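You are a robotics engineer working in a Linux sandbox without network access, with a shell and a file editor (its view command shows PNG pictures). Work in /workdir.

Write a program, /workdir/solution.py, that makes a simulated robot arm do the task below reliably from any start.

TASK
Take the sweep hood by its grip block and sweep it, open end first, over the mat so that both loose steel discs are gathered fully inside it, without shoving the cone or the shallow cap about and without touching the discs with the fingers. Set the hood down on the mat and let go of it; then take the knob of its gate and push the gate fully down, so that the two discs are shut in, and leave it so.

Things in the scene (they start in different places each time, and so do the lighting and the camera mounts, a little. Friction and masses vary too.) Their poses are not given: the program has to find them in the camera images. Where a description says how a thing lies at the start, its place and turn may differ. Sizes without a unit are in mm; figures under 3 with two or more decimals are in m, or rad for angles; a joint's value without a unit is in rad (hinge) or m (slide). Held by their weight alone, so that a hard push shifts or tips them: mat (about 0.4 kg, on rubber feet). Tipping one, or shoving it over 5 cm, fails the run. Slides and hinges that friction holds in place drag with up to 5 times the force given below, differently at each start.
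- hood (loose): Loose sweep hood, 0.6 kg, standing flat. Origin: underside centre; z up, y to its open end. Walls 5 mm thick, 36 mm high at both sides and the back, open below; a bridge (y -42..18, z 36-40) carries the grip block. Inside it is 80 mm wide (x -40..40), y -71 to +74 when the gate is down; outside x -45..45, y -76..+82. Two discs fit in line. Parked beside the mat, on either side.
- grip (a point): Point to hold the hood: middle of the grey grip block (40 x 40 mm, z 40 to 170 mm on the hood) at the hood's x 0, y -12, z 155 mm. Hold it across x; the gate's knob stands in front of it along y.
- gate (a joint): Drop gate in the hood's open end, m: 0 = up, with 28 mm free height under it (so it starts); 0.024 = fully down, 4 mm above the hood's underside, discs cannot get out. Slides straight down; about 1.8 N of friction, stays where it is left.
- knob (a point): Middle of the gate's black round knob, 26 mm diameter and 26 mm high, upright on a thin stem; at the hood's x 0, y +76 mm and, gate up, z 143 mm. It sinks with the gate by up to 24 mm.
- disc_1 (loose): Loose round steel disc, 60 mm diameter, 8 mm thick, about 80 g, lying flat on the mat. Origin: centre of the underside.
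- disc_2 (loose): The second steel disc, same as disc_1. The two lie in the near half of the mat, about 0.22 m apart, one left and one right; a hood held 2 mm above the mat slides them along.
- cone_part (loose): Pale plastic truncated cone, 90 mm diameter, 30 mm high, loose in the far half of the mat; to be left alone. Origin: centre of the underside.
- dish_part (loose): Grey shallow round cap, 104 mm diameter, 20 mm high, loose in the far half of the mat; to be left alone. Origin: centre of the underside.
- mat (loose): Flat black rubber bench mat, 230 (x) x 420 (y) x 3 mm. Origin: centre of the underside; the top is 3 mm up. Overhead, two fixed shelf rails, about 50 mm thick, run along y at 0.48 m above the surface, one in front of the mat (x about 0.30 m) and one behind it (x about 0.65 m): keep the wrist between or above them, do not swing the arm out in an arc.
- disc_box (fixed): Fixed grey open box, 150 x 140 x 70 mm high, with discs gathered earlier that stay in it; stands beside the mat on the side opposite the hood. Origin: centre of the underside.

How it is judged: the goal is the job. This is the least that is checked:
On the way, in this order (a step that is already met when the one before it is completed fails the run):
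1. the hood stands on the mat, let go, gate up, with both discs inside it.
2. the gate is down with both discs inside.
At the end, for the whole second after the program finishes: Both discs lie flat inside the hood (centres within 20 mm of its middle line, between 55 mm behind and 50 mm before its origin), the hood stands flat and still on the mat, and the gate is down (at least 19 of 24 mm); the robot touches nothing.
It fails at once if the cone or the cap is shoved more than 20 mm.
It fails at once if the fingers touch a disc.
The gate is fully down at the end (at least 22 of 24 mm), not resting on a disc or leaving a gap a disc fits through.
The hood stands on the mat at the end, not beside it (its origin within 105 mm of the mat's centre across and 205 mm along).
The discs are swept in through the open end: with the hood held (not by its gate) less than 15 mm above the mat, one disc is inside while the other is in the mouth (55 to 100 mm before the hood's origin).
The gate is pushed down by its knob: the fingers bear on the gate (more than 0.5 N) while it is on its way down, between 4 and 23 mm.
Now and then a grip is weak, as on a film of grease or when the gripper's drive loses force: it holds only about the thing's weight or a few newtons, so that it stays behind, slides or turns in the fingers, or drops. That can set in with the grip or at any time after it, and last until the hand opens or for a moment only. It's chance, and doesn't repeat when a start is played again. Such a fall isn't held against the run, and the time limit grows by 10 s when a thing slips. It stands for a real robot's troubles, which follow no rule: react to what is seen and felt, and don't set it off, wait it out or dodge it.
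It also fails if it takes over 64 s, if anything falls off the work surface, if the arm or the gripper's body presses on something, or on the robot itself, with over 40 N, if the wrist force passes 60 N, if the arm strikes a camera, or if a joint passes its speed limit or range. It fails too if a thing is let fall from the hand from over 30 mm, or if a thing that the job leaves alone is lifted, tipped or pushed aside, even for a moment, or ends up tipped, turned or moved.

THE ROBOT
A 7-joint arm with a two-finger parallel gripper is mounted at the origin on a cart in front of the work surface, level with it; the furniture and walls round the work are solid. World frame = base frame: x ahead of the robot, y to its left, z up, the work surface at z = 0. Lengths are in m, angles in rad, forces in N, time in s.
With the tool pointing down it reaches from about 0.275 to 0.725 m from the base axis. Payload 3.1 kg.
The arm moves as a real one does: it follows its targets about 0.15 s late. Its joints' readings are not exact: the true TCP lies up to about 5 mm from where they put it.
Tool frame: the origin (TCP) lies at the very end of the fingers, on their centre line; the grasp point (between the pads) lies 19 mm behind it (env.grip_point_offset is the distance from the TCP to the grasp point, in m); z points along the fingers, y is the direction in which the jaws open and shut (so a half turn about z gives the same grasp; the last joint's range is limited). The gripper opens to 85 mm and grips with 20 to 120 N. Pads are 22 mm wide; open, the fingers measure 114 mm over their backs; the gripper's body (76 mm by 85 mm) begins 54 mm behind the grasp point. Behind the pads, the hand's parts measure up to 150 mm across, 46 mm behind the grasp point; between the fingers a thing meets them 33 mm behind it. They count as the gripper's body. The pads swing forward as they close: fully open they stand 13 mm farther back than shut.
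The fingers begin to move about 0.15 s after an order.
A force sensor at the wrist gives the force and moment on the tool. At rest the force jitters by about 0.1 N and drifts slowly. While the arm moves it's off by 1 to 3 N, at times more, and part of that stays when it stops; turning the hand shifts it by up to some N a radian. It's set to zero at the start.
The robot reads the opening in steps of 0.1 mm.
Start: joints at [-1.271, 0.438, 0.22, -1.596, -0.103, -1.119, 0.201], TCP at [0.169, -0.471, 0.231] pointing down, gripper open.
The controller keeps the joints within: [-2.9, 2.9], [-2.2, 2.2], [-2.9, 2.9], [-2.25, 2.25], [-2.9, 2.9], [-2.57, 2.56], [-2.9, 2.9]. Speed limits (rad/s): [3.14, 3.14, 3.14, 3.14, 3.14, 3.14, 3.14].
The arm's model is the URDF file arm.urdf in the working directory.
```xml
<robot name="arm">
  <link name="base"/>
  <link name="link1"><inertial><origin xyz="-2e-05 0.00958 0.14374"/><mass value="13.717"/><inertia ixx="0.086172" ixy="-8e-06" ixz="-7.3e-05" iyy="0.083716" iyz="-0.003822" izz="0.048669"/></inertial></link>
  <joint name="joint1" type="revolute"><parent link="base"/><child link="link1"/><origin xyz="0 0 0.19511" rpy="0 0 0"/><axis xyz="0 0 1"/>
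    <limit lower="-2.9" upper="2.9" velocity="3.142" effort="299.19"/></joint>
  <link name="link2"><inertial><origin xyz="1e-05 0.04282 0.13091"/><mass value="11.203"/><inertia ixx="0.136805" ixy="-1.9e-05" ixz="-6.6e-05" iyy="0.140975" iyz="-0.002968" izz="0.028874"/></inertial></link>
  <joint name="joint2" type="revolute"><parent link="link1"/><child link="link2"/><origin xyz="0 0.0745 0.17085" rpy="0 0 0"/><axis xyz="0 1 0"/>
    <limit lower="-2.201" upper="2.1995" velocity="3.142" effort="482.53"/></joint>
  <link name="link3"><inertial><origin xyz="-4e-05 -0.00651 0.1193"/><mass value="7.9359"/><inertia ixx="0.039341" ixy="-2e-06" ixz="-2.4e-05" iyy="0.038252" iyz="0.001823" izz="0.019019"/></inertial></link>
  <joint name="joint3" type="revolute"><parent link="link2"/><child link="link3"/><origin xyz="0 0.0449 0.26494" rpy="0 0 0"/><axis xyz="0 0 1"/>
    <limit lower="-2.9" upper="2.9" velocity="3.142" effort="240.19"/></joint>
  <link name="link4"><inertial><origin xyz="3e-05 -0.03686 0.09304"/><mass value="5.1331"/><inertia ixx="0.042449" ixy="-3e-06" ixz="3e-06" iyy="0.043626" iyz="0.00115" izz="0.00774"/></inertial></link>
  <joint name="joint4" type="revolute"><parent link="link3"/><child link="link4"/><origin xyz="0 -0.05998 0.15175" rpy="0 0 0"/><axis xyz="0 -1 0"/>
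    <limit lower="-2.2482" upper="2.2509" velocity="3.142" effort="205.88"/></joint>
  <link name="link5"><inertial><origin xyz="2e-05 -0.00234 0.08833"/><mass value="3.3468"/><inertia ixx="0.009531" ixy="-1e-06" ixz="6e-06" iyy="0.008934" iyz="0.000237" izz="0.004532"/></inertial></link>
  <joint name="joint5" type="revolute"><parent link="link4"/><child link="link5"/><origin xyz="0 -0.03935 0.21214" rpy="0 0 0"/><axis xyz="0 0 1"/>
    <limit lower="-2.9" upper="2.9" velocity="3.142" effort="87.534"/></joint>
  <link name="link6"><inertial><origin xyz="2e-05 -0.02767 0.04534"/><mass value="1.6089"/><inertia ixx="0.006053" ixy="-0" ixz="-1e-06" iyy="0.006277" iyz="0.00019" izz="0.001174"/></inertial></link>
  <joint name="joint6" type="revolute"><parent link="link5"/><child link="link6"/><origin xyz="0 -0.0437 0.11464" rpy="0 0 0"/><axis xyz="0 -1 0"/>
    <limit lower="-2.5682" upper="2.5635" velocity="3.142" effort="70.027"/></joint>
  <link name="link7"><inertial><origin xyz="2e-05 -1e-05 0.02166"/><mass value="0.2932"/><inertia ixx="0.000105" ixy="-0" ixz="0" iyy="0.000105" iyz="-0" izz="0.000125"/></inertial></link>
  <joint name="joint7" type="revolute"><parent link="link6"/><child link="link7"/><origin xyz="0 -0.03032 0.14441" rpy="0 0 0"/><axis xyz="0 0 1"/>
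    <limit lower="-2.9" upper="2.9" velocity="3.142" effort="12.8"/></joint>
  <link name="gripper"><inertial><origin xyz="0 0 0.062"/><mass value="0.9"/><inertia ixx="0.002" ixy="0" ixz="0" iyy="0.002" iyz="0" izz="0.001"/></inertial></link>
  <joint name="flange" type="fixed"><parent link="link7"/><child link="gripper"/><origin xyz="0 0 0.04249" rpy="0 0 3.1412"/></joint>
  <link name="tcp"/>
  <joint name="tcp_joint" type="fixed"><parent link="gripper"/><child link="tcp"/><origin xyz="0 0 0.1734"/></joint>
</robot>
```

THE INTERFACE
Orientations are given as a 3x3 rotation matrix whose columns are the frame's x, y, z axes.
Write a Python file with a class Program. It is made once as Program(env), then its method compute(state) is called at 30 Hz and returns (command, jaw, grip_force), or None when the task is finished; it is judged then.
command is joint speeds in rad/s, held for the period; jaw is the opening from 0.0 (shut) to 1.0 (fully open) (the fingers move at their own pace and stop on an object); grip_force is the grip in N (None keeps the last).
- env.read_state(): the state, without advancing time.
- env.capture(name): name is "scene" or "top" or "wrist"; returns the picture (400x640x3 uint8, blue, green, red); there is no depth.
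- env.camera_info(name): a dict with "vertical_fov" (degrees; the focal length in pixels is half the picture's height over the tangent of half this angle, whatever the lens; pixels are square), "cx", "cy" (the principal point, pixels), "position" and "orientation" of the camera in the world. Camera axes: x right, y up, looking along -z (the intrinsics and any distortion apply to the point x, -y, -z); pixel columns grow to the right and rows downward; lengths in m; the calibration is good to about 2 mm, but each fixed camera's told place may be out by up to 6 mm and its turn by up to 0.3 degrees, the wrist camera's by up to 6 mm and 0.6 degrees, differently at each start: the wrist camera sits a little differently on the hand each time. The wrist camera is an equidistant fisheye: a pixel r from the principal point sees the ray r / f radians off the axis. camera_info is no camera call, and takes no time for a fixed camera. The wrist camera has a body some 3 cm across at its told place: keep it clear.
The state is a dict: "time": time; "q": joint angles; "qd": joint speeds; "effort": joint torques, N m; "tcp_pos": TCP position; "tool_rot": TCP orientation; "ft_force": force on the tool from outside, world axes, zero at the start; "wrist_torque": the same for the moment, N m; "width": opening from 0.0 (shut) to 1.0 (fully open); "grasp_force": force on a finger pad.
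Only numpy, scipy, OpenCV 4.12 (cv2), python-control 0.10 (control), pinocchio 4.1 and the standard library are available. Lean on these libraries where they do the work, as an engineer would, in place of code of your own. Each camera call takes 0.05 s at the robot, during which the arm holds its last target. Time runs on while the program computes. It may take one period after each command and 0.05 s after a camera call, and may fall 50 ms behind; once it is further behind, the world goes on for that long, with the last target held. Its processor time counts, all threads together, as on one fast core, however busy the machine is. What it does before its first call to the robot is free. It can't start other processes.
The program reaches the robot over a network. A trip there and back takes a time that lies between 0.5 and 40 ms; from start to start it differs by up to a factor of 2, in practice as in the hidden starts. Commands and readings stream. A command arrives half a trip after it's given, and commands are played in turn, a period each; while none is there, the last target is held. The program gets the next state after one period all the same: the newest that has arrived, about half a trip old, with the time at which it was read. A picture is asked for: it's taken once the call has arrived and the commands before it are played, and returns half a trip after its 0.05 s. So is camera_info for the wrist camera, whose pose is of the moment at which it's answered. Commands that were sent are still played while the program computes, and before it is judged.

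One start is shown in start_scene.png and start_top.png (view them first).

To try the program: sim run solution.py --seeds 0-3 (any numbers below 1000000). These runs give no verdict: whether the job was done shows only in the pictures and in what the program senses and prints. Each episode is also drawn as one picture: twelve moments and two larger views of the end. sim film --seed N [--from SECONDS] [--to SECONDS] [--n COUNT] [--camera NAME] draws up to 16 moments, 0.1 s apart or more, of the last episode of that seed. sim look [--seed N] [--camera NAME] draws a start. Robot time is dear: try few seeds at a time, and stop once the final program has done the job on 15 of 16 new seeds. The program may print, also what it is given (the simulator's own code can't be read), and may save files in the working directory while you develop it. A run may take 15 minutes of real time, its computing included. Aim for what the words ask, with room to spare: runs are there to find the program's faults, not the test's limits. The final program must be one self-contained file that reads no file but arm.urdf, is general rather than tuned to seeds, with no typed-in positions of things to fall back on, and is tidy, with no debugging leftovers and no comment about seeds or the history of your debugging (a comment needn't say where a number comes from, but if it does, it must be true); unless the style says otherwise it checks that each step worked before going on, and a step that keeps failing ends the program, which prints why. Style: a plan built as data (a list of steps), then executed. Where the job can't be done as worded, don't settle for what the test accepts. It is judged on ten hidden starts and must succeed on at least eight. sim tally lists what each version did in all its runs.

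View /workdir/start_scene.png

View /workdir/start_top.png

```bash
cd /workdir; ls -la; sim --help; sim run --help; sim look --help; sim film --help; nproc
```

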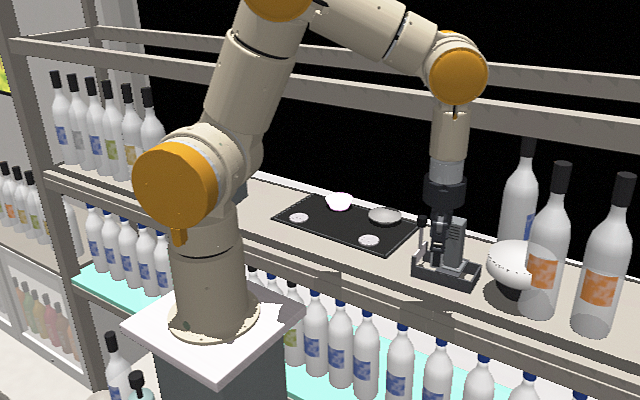

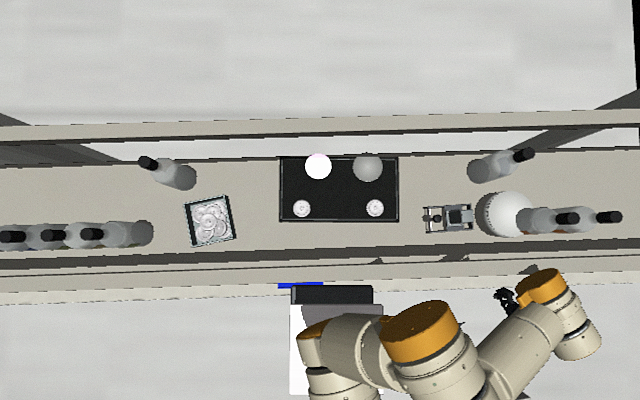

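```text
total 868
drwxr-xr-x  3 agent agent   4096 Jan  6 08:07 .
drwxr-xr-x 23 root  root    4096 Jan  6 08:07 ..
-rw-r--r--  1 agent agent   3505 Jan  1  1970 arm.urdf
drwxr-xr-x  2 agent agent   4096 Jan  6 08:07 pics
-rw-r--r--  1 agent agent 445241 Jan  1  1970 start_scene.png
-rw-r--r--  1 agent agent 423442 Jan  1  1970 start_top.png
usage: sim [-h] {run,look,film,tally} ...

positional arguments:
  {run,look,film,tally}

options:
  -h, --help            show this help message and exit
usage: sim run [-h] [--seeds SEEDS] [--film] program

positional arguments:
  program

options:
  -h, --help     show this help message and exit
  --seeds SEEDS
  --film
usage: sim look [-h] [--seed SEED] [--camera CAMERA]

options:
  -h, --help       show this help message and exit
  --seed SEED
  --camera CAMERA
usage: sim film [-h] [--seed SEED] [--from START] [--to STOP] [--n N]
                [--camera CAMERA]

options:
  -h, --help       show this help message and exit
  --seed SEED
  --from START
  --to STOP
  --n N
  --camera CAMERA
4
```

```bash
cd /workdir; for s in 0 1 2 3 4 5; do sim look --seed $s --camera top; done; sim look --seed 1 --camera scene;  sim look --seed 1 --camera wrist; ls pics
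cat > probe.py <<'E'
import numpy as np, cv2
class Program:
    def __init__(s, env):
        s.env=env
        np.set_printoptions(precision=4,suppress=True)
        print(env.read_state())
        for c in ('top','scene','wrist'):
            print(c, env.camera_info(c))
        print([a for a in dir(env) if a[0]!='_'], env.grip_point_offset)
    def compute(s,st):
        print(st['time'])
        return None
E
sim run probe.py --seeds 0-1
```

```text
picture: /workdir/pics/look_1.png
picture: /workdir/pics/look_2.png
picture: /workdir/pics/look_3.png
picture: /workdir/pics/look_4.png
picture: /workdir/pics/look_5.png
picture: /workdir/pics/look_6.png
picture: /workdir/pics/look_7.png
picture: /workdir/pics/look_8.png
look_1.png
look_2.png
look_3.png
look_4.png
look_5.png
look_6.png
look_7.png
look_8.png
seed 0: ran (1.33 s)
  peaks (forces smoothed over 0.04 s; joint_speed as a share of its limit): {'wrist_N': 0.44, 'joint_speed': 0.0}
  printed:
    {'time': 0.0, 'q': array([-1.2706,  0.4453,  0.2206, -1.6017, -0.1017, -1.1194,  0.2013]), 'qd': array([-0.0098, -0.0034, -0.0088,  0.0027, -0.0026,  0.0007,  0.0003]), 'effort': array([ -0.0095, -62.6407,  -3.2558,  20.8473,  -1.8259,  -0.1198,
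             0.0098]), 'tcp_pos': array([ 0.1678, -0.4668,  0.2258]), 'tool_rot': array([[ 0.3379, -0.9412, -0.0037],
           [-0.9411, -0.3379,  0.013 ],
           [-0.0135, -0.0008, -0.9999]]), 'ft_force': array([0., 0., 0.]), 'wrist_torque': array([-0.0017, -0.0011, -0.0025]), 'grasp_force': 0.0, 'width': 1.0003278688524588}
    top {'vertical_fov': 49.03024380829184, 'cx': 322.04683388814, 'cy': 201.26340394333184, 'position': array([0.4065, 0.074 , 1.5258]), 'orientation': array([[ 0.0027,  0.9974, -0.0725],
           [-1.    ,  0.0028,  0.0013],
           [ 0.0015,  0.0725,  0.9974]])}
    scene {'vertical_fov': 41.99062973958421, 'cx': 321.08526450901934, 'cy': 189.5962704735132, 'position': array([-0.6526, -0.7928,  0.7562]), 'orientation': array([[ 0.5795,  0.3544, -0.7339],
           [-0.8144,  0.2187, -0.5374],
           [-0.03  ,  0.9091,  0.4154]])}
    wrist {'vertical_fov': 59.659589977773344, 'cx': 326.157583778064, 'cy': 197.42107389564995, 'position': array([ 0.1749, -0.5484,  0.3671]), 'orientation': array([[-0.9413,  0.3205,  0.1056],
           [-0.3375, -0.8933, -0.2969],
           [-0.0009, -0.3151,  0.9491]])}
    ['MotionError', 'camera_info', 'capture', 'grip_point_offset', 'read_state'] 0.0187
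    0.0167
seed 1: ran (1.33 s)
  peaks (forces smoothed over 0.04 s; joint_speed as a share of its limit): {'wrist_N': 0.44, 'joint_speed': 0.0}
  printed:
    {'time': 0.0, 'q': array([-1.2706,  0.4453,  0.2206, -1.6017, -0.1017, -1.1194,  0.2013]), 'qd': array([-0.0096, -0.003 , -0.0069,  0.0036, -0.0024, -0.0001,  0.0006]), 'effort': array([ -0.0081, -62.6301,  -3.2507,  20.8599,  -1.8165,  -0.1157,
             0.0096]), 'tcp_pos': array([ 0.1678, -0.4668,  0.2258]), 'tool_rot': array([[ 0.3379, -0.9412, -0.0037],
           [-0.9411, -0.3379,  0.013 ],
           [-0.0135, -0.0008, -0.9999]]), 'ft_force': array([0., 0., 0.]), 'wrist_torque': array([ 0.0025, -0.0057,  0.0017]), 'grasp_force': 0.0, 'width': 1.0003278688524588}
    top {'vertical_fov': 49.03024380829184, 'cx': 322.04683388814, 'cy': 201.26340394333184, 'position': array([0.4063, 0.0633, 1.5213]), 'orientation': array([[-0.0193,  0.9986, -0.0497],
           [-0.9998, -0.019 ,  0.0058],
           [ 0.0049,  0.0498,  0.9987]])}
    scene {'vertical_fov': 41.99062973958421, 'cx': 321.08526450901934, 'cy': 189.5962704735132, 'position': array([-0.6364, -0.7745,  0.7589]), 'orientation': array([[ 0.588 ,  0.3365, -0.7356],
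           [-0.8089,  0.2402, -0.5367],
           [-0.0039,  0.9105,  0.4134]])}
    wrist {'vertical_fov': 59.659589977773344, 'cx': 326.157583778064, 'cy': 197.42107389564995, 'position': array([ 0.1749, -0.5484,  0.3671]), 'orientation': array([[-0.9413,  0.3205,  0.1056],
           [-0.3375, -0.8933, -0.2969],
           [-0.0009, -0.3151,  0.9491]])}
    ['MotionError', 'camera_info', 'capture', 'grip_point_offset', 'read_state'] 0.0187
    0.0167
2 run
```

```bash
cd /workdir; python3 -c "
import cv2,numpy as np
im=[cv2.imread(f'pics/look_{i}.png') for i in range(1,9)]
print([i.shape for i in im])
cv2.imwrite('m.png',np.vstack([np.hstack(im[i:i+2]) for i in range(0,8,2)]))
a=cv2.imread('start_top.png')[120:280,160:560]
cv2.imwrite('z.png',cv2.resize(a,None,fx=4,fy=4,interpolation=cv2.INTER_CUBIC))
"
```

View /workdir/m.png

View /workdir/z.png

```text
[(400, 640, 3), (400, 640, 3), (400, 640, 3), (400, 640, 3), (400, 640, 3), (400, 640, 3), (400, 640, 3), (400, 640, 3)]
```

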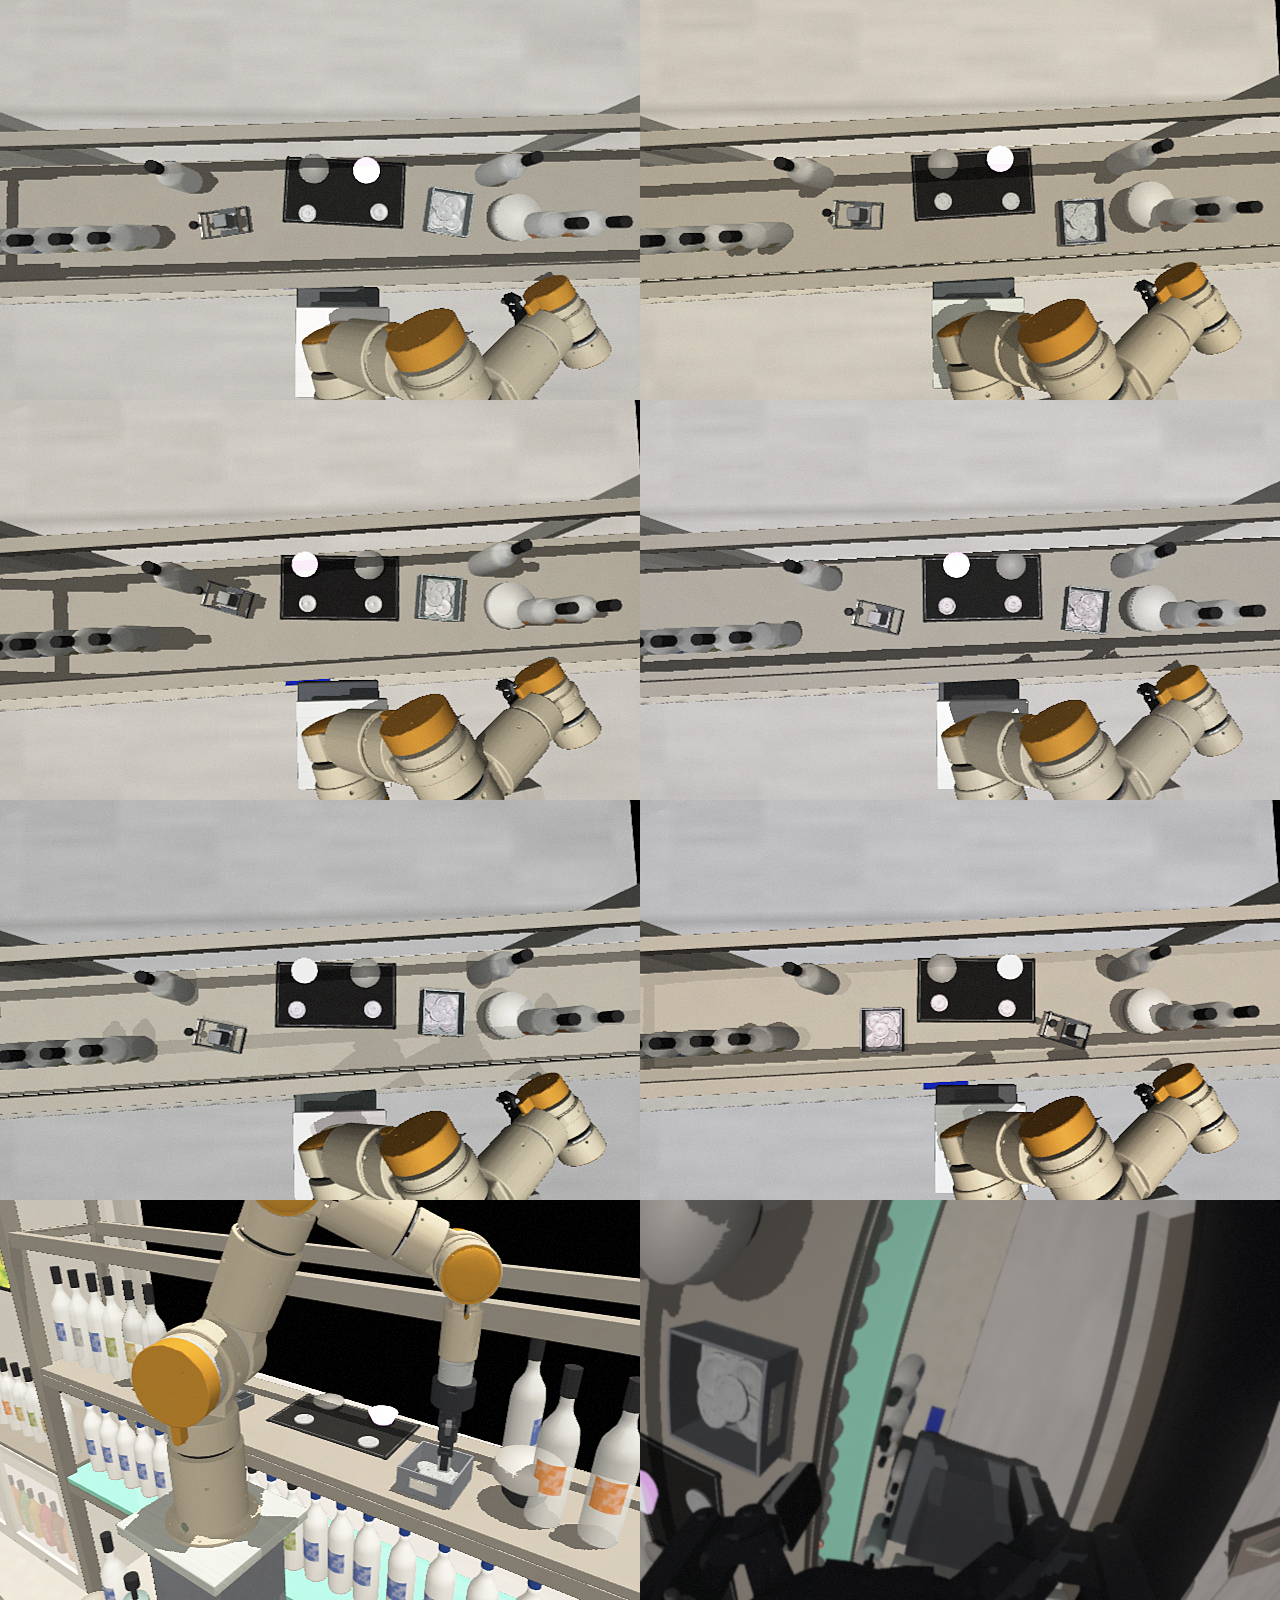

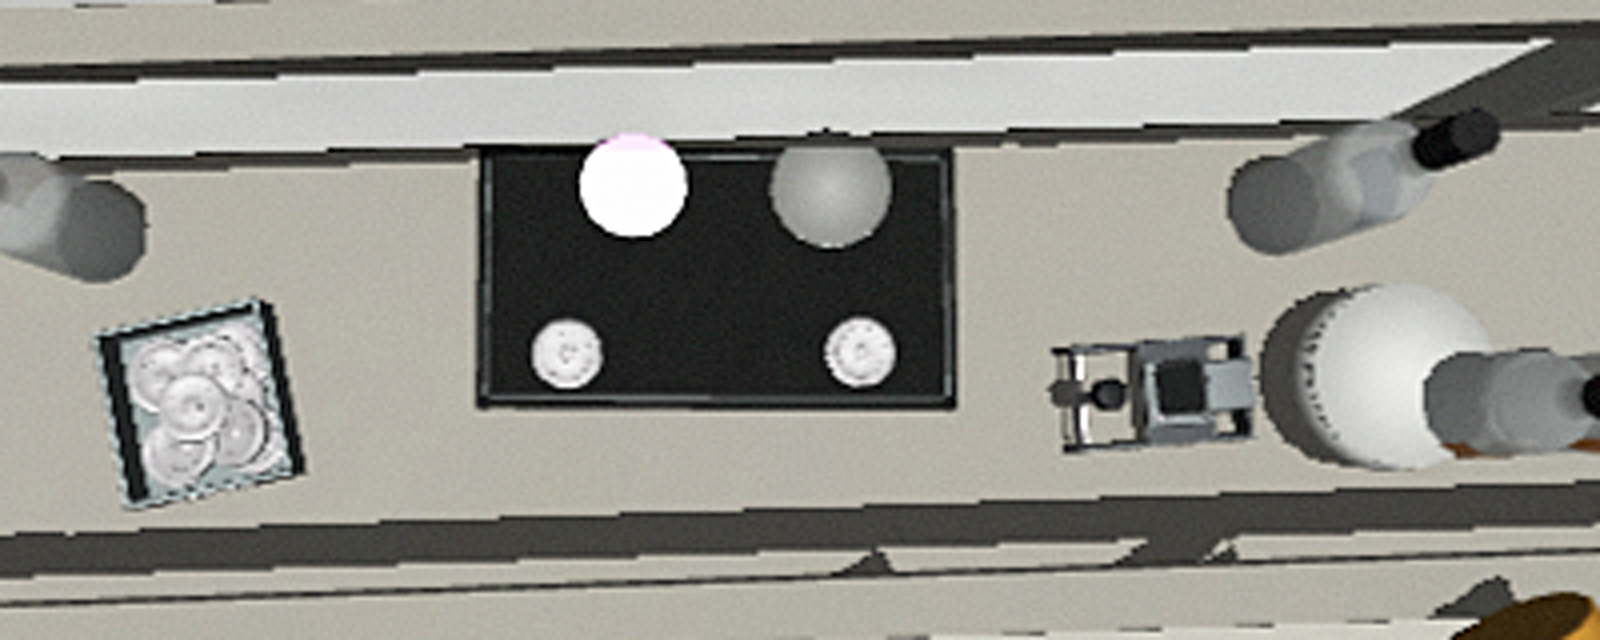

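```bash
cd /workdir; mkdir -p data; cat > probe.py <<'E'
import numpy as np, cv2, pickle, glob
class Program:
    def __init__(s, env):
        d={}
        for c in ('top','scene'):
            d[c]=(env.capture(c),env.camera_info(c))
        n=len(glob.glob('data/s_*.pkl'))
        import hashlib
        h=hashlib.md5(d['top'][1]['position'].tobytes()).hexdigest()[:6]
        pickle.dump(d,open(f'data/s_{h}.pkl','wb')); print(h)
    def compute(s,st):
        return None
E
sim run probe.py --seeds 0-15 | grep -v peaks | tr '\n' ' '; ls data
cat > rect.py <<'E'
import numpy as np, cv2, pickle, glob
def proj(P,c):
    p=(P-c['position'])@c['orientation']; f=200/np.tan(np.radians(c['vertical_fov'])/2)
    return np.stack([c['cx']+f*p[...,0]/-p[...,2], c['cy']+f*p[...,1]/p[...,2]],-1)
out=[]
for fn in sorted(glob.glob('data/s_*.pkl')):
    im,c=pickle.load(open(fn,'rb'))['top']
    X,Y=np.meshgrid(np.arange(.7,.2,-.002),np.arange(.7,-.7,-.002),indexing='ij')
    uv=proj(np.stack([X,Y,0*X],-1),c).astype(np.float32)
    r=cv2.remap(im,uv[...,0],uv[...,1],cv2.INTER_CUBIC)
    for x in range(0,250,50): cv2.line(r,(0,x),(12,x),(0,0,255))
    for y in range(0,700,50): cv2.line(r,(y,0),(y,12),(0,0,255))
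    cv2.putText(r,fn[7:13],(20,30),0,.5,(0,0,255))
    out.append(r[:250,:700])
cv2.imwrite('m.png',np.vstack([np.hstack(out[i:i+2]) for i in range(0,16,2)]))
E
python3 rect.py
```

View /workdir/m.png

```text
seed 0: ran (1.47 s)   printed:     dded3d seed 1: ran (1.47 s)   printed:     943dfa seed 2: ran (1.48 s)   printed:     a5a0ff seed 3: ran (1.47 s)   printed:     3831a3 seed 4: ran (1.46 s)   printed:     361052 seed 5: ran (1.48 s)   printed:     a0654f seed 6: ran (1.47 s)   printed:     b199a7 seed 7: ran (1.47 s)   printed:     749adf seed 8: ran (1.46 s)   printed:     4fa947 seed 9: ran (1.46 s)   printed:     abadf0 seed 10: ran (1.46 s)   printed:     f66568 seed 11: ran (1.46 s)   printed:     bb6eee seed 12: ran (1.47 s)   printed:     9ed4c4 seed 13: ran (1.46 s)   printed:     d61710 seed 14: ran (1.48 s)   printed:     32c93e seed 15: ran (1.48 s)   printed:     2a25c0 16 run s_2a25c0.pkl
s_32c93e.pkl
s_361052.pkl
s_3831a3.pkl
s_4fa947.pkl
s_749adf.pkl
s_943dfa.pkl
s_9ed4c4.pkl
s_a0654f.pkl
s_a5a0ff.pkl
s_abadf0.pkl
s_b199a7.pkl
s_bb6eee.pkl
s_d61710.pkl
s_dded3d.pkl
s_f66568.pkl
```

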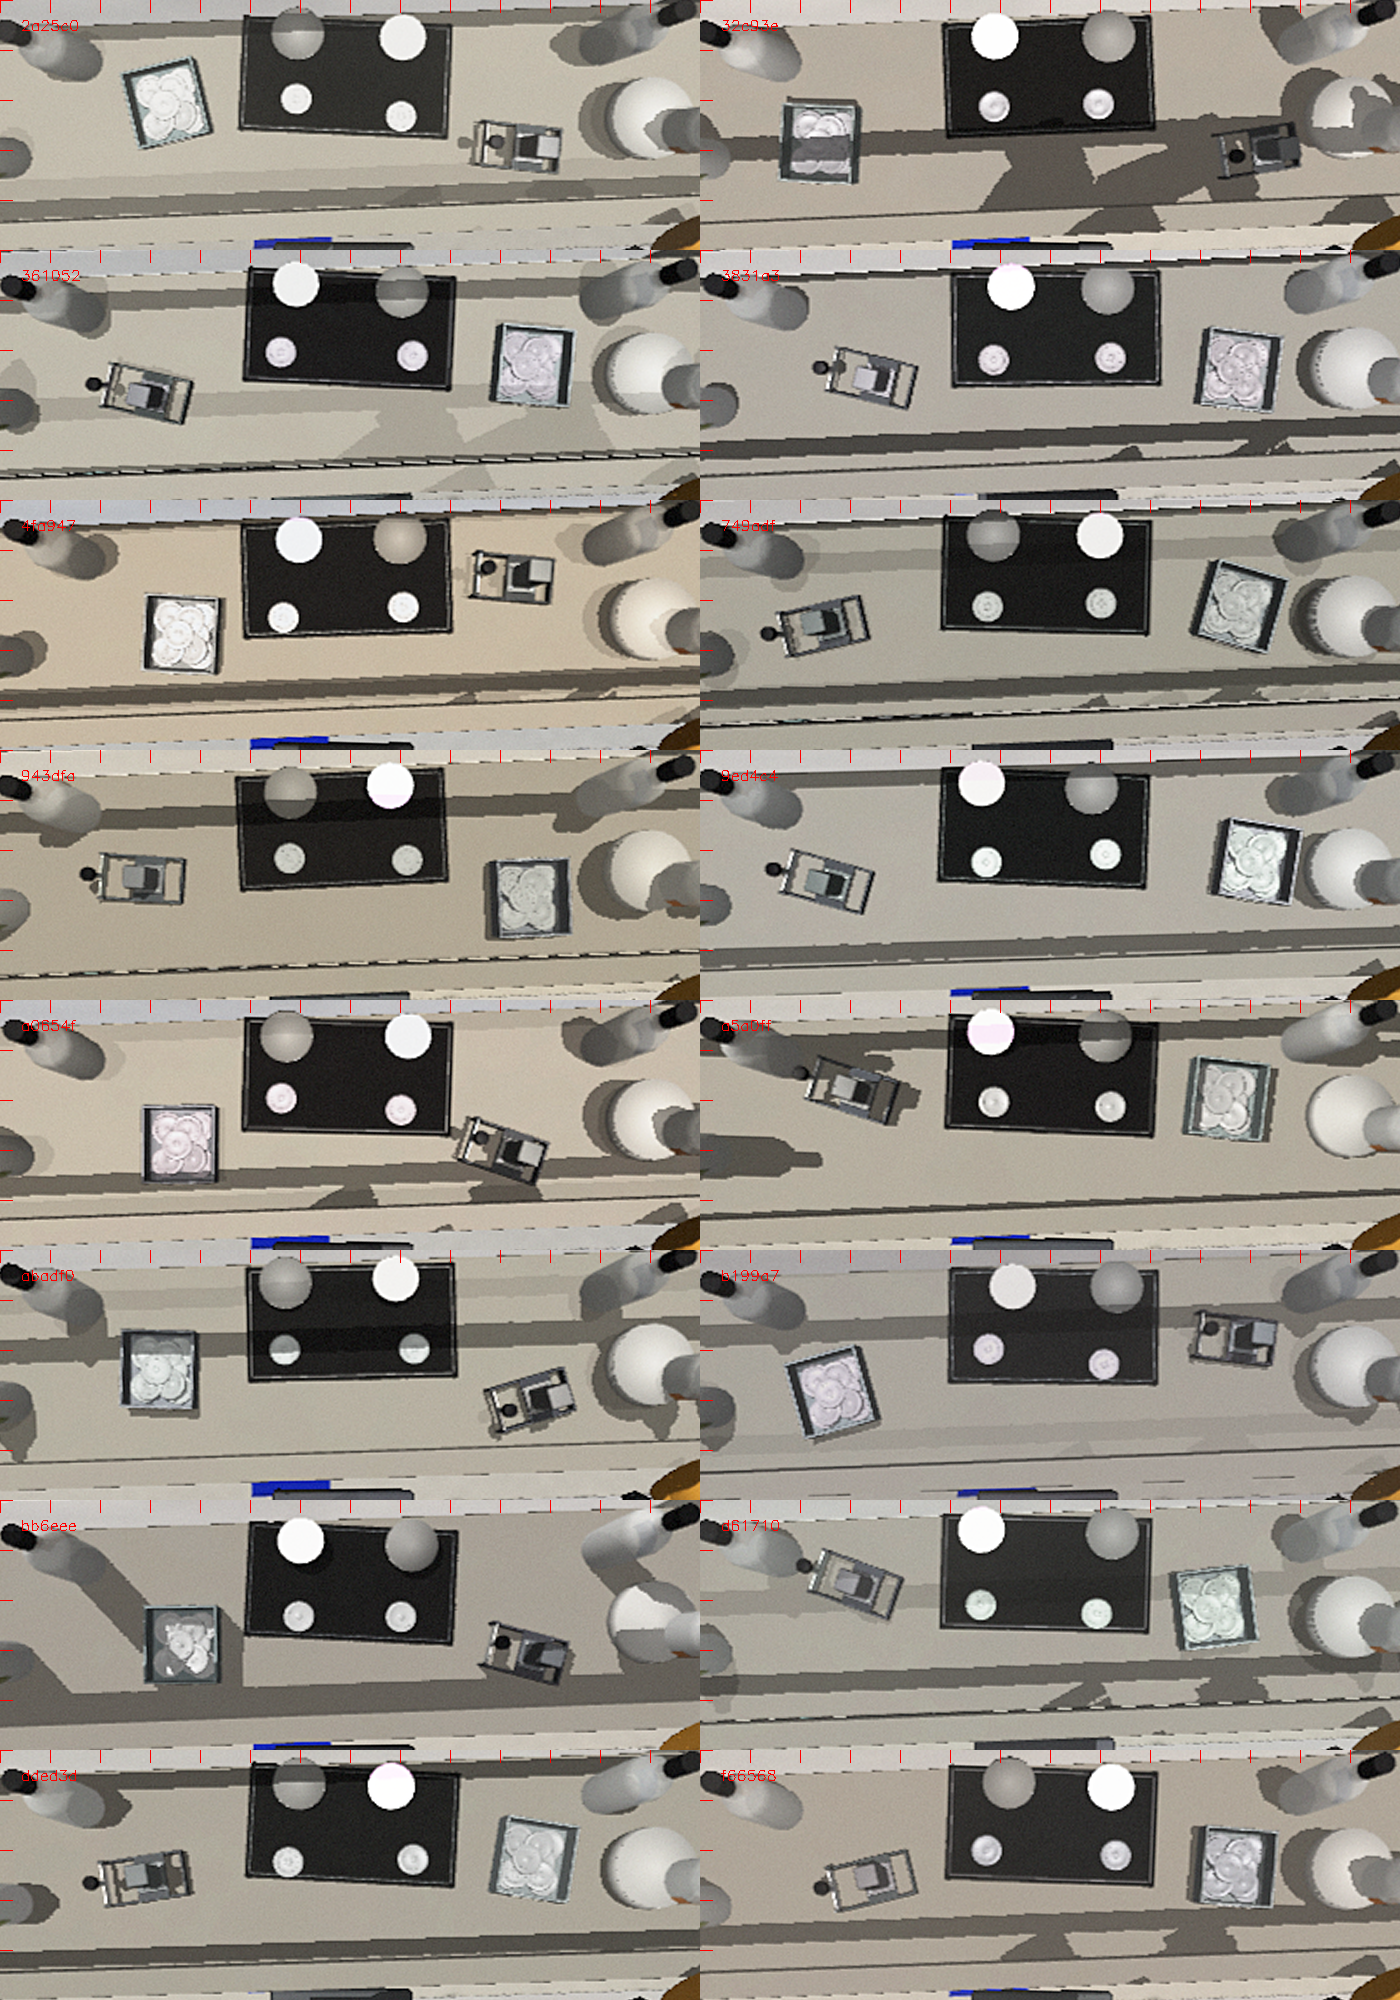

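```bash
cd /workdir; cat > rail.py <<'E'
import numpy as np, cv2, pickle, glob
def proj(P,c):
    p=(P-c['position'])@c['orientation']; f=200/np.tan(np.radians(c['vertical_fov'])/2)
    return np.stack([c['cx']+f*p[...,0]/-p[...,2], c['cy']+f*p[...,1]/p[...,2]],-1)
acc=[];acs=[]
for fn in sorted(glob.glob('data/s_*.pkl')):
    d=pickle.load(open(fn,'rb'));im,c=d['top']
    X,Y=np.meshgrid(np.arange(.8,.1,-.001),np.arange(.7,-.7,-.001),indexing='ij')
    uv=proj(np.stack([X,Y,0*X+.5],-1),c).astype(np.float32)
    acc.append(cv2.remap(im,uv[...,0],uv[...,1],cv2.INTER_CUBIC))
r=np.mean(acc,0).astype(np.uint8)
for x in range(0,700,50): cv2.line(r,(0,x),(1400,x),(0,0,255)); cv2.putText(r,'%.2f'%(.8-x/1000),(0,x),0,.4,(0,0,255))
for y in range(0,1400,100): cv2.putText(r,'%.1f'%(.7-y/1000),(y,20),0,.4,(0,0,255))
cv2.imwrite('m.png',r)
im,c=d['scene']
im=cv2.resize(im,None,fx=2.5,fy=2.5,interpolation=cv2.INTER_CUBIC)
for x0 in (.30,.65):
  for z,col in ((.455,(0,0,255)),(.48,(0,255,0)),(.505,(255,0,0))):
    P=np.array([[x0-.04*y,y,z] for y in (-.6,.9)]); u=(proj(P,c)+.5)*2.5
    cv2.line(im,tuple(u[0].astype(int)),tuple(u[1].astype(int)),col)
cv2.imwrite('z.png',im)
E
python3 rail.py
```

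View /workdir/m.png

View /workdir/z.png

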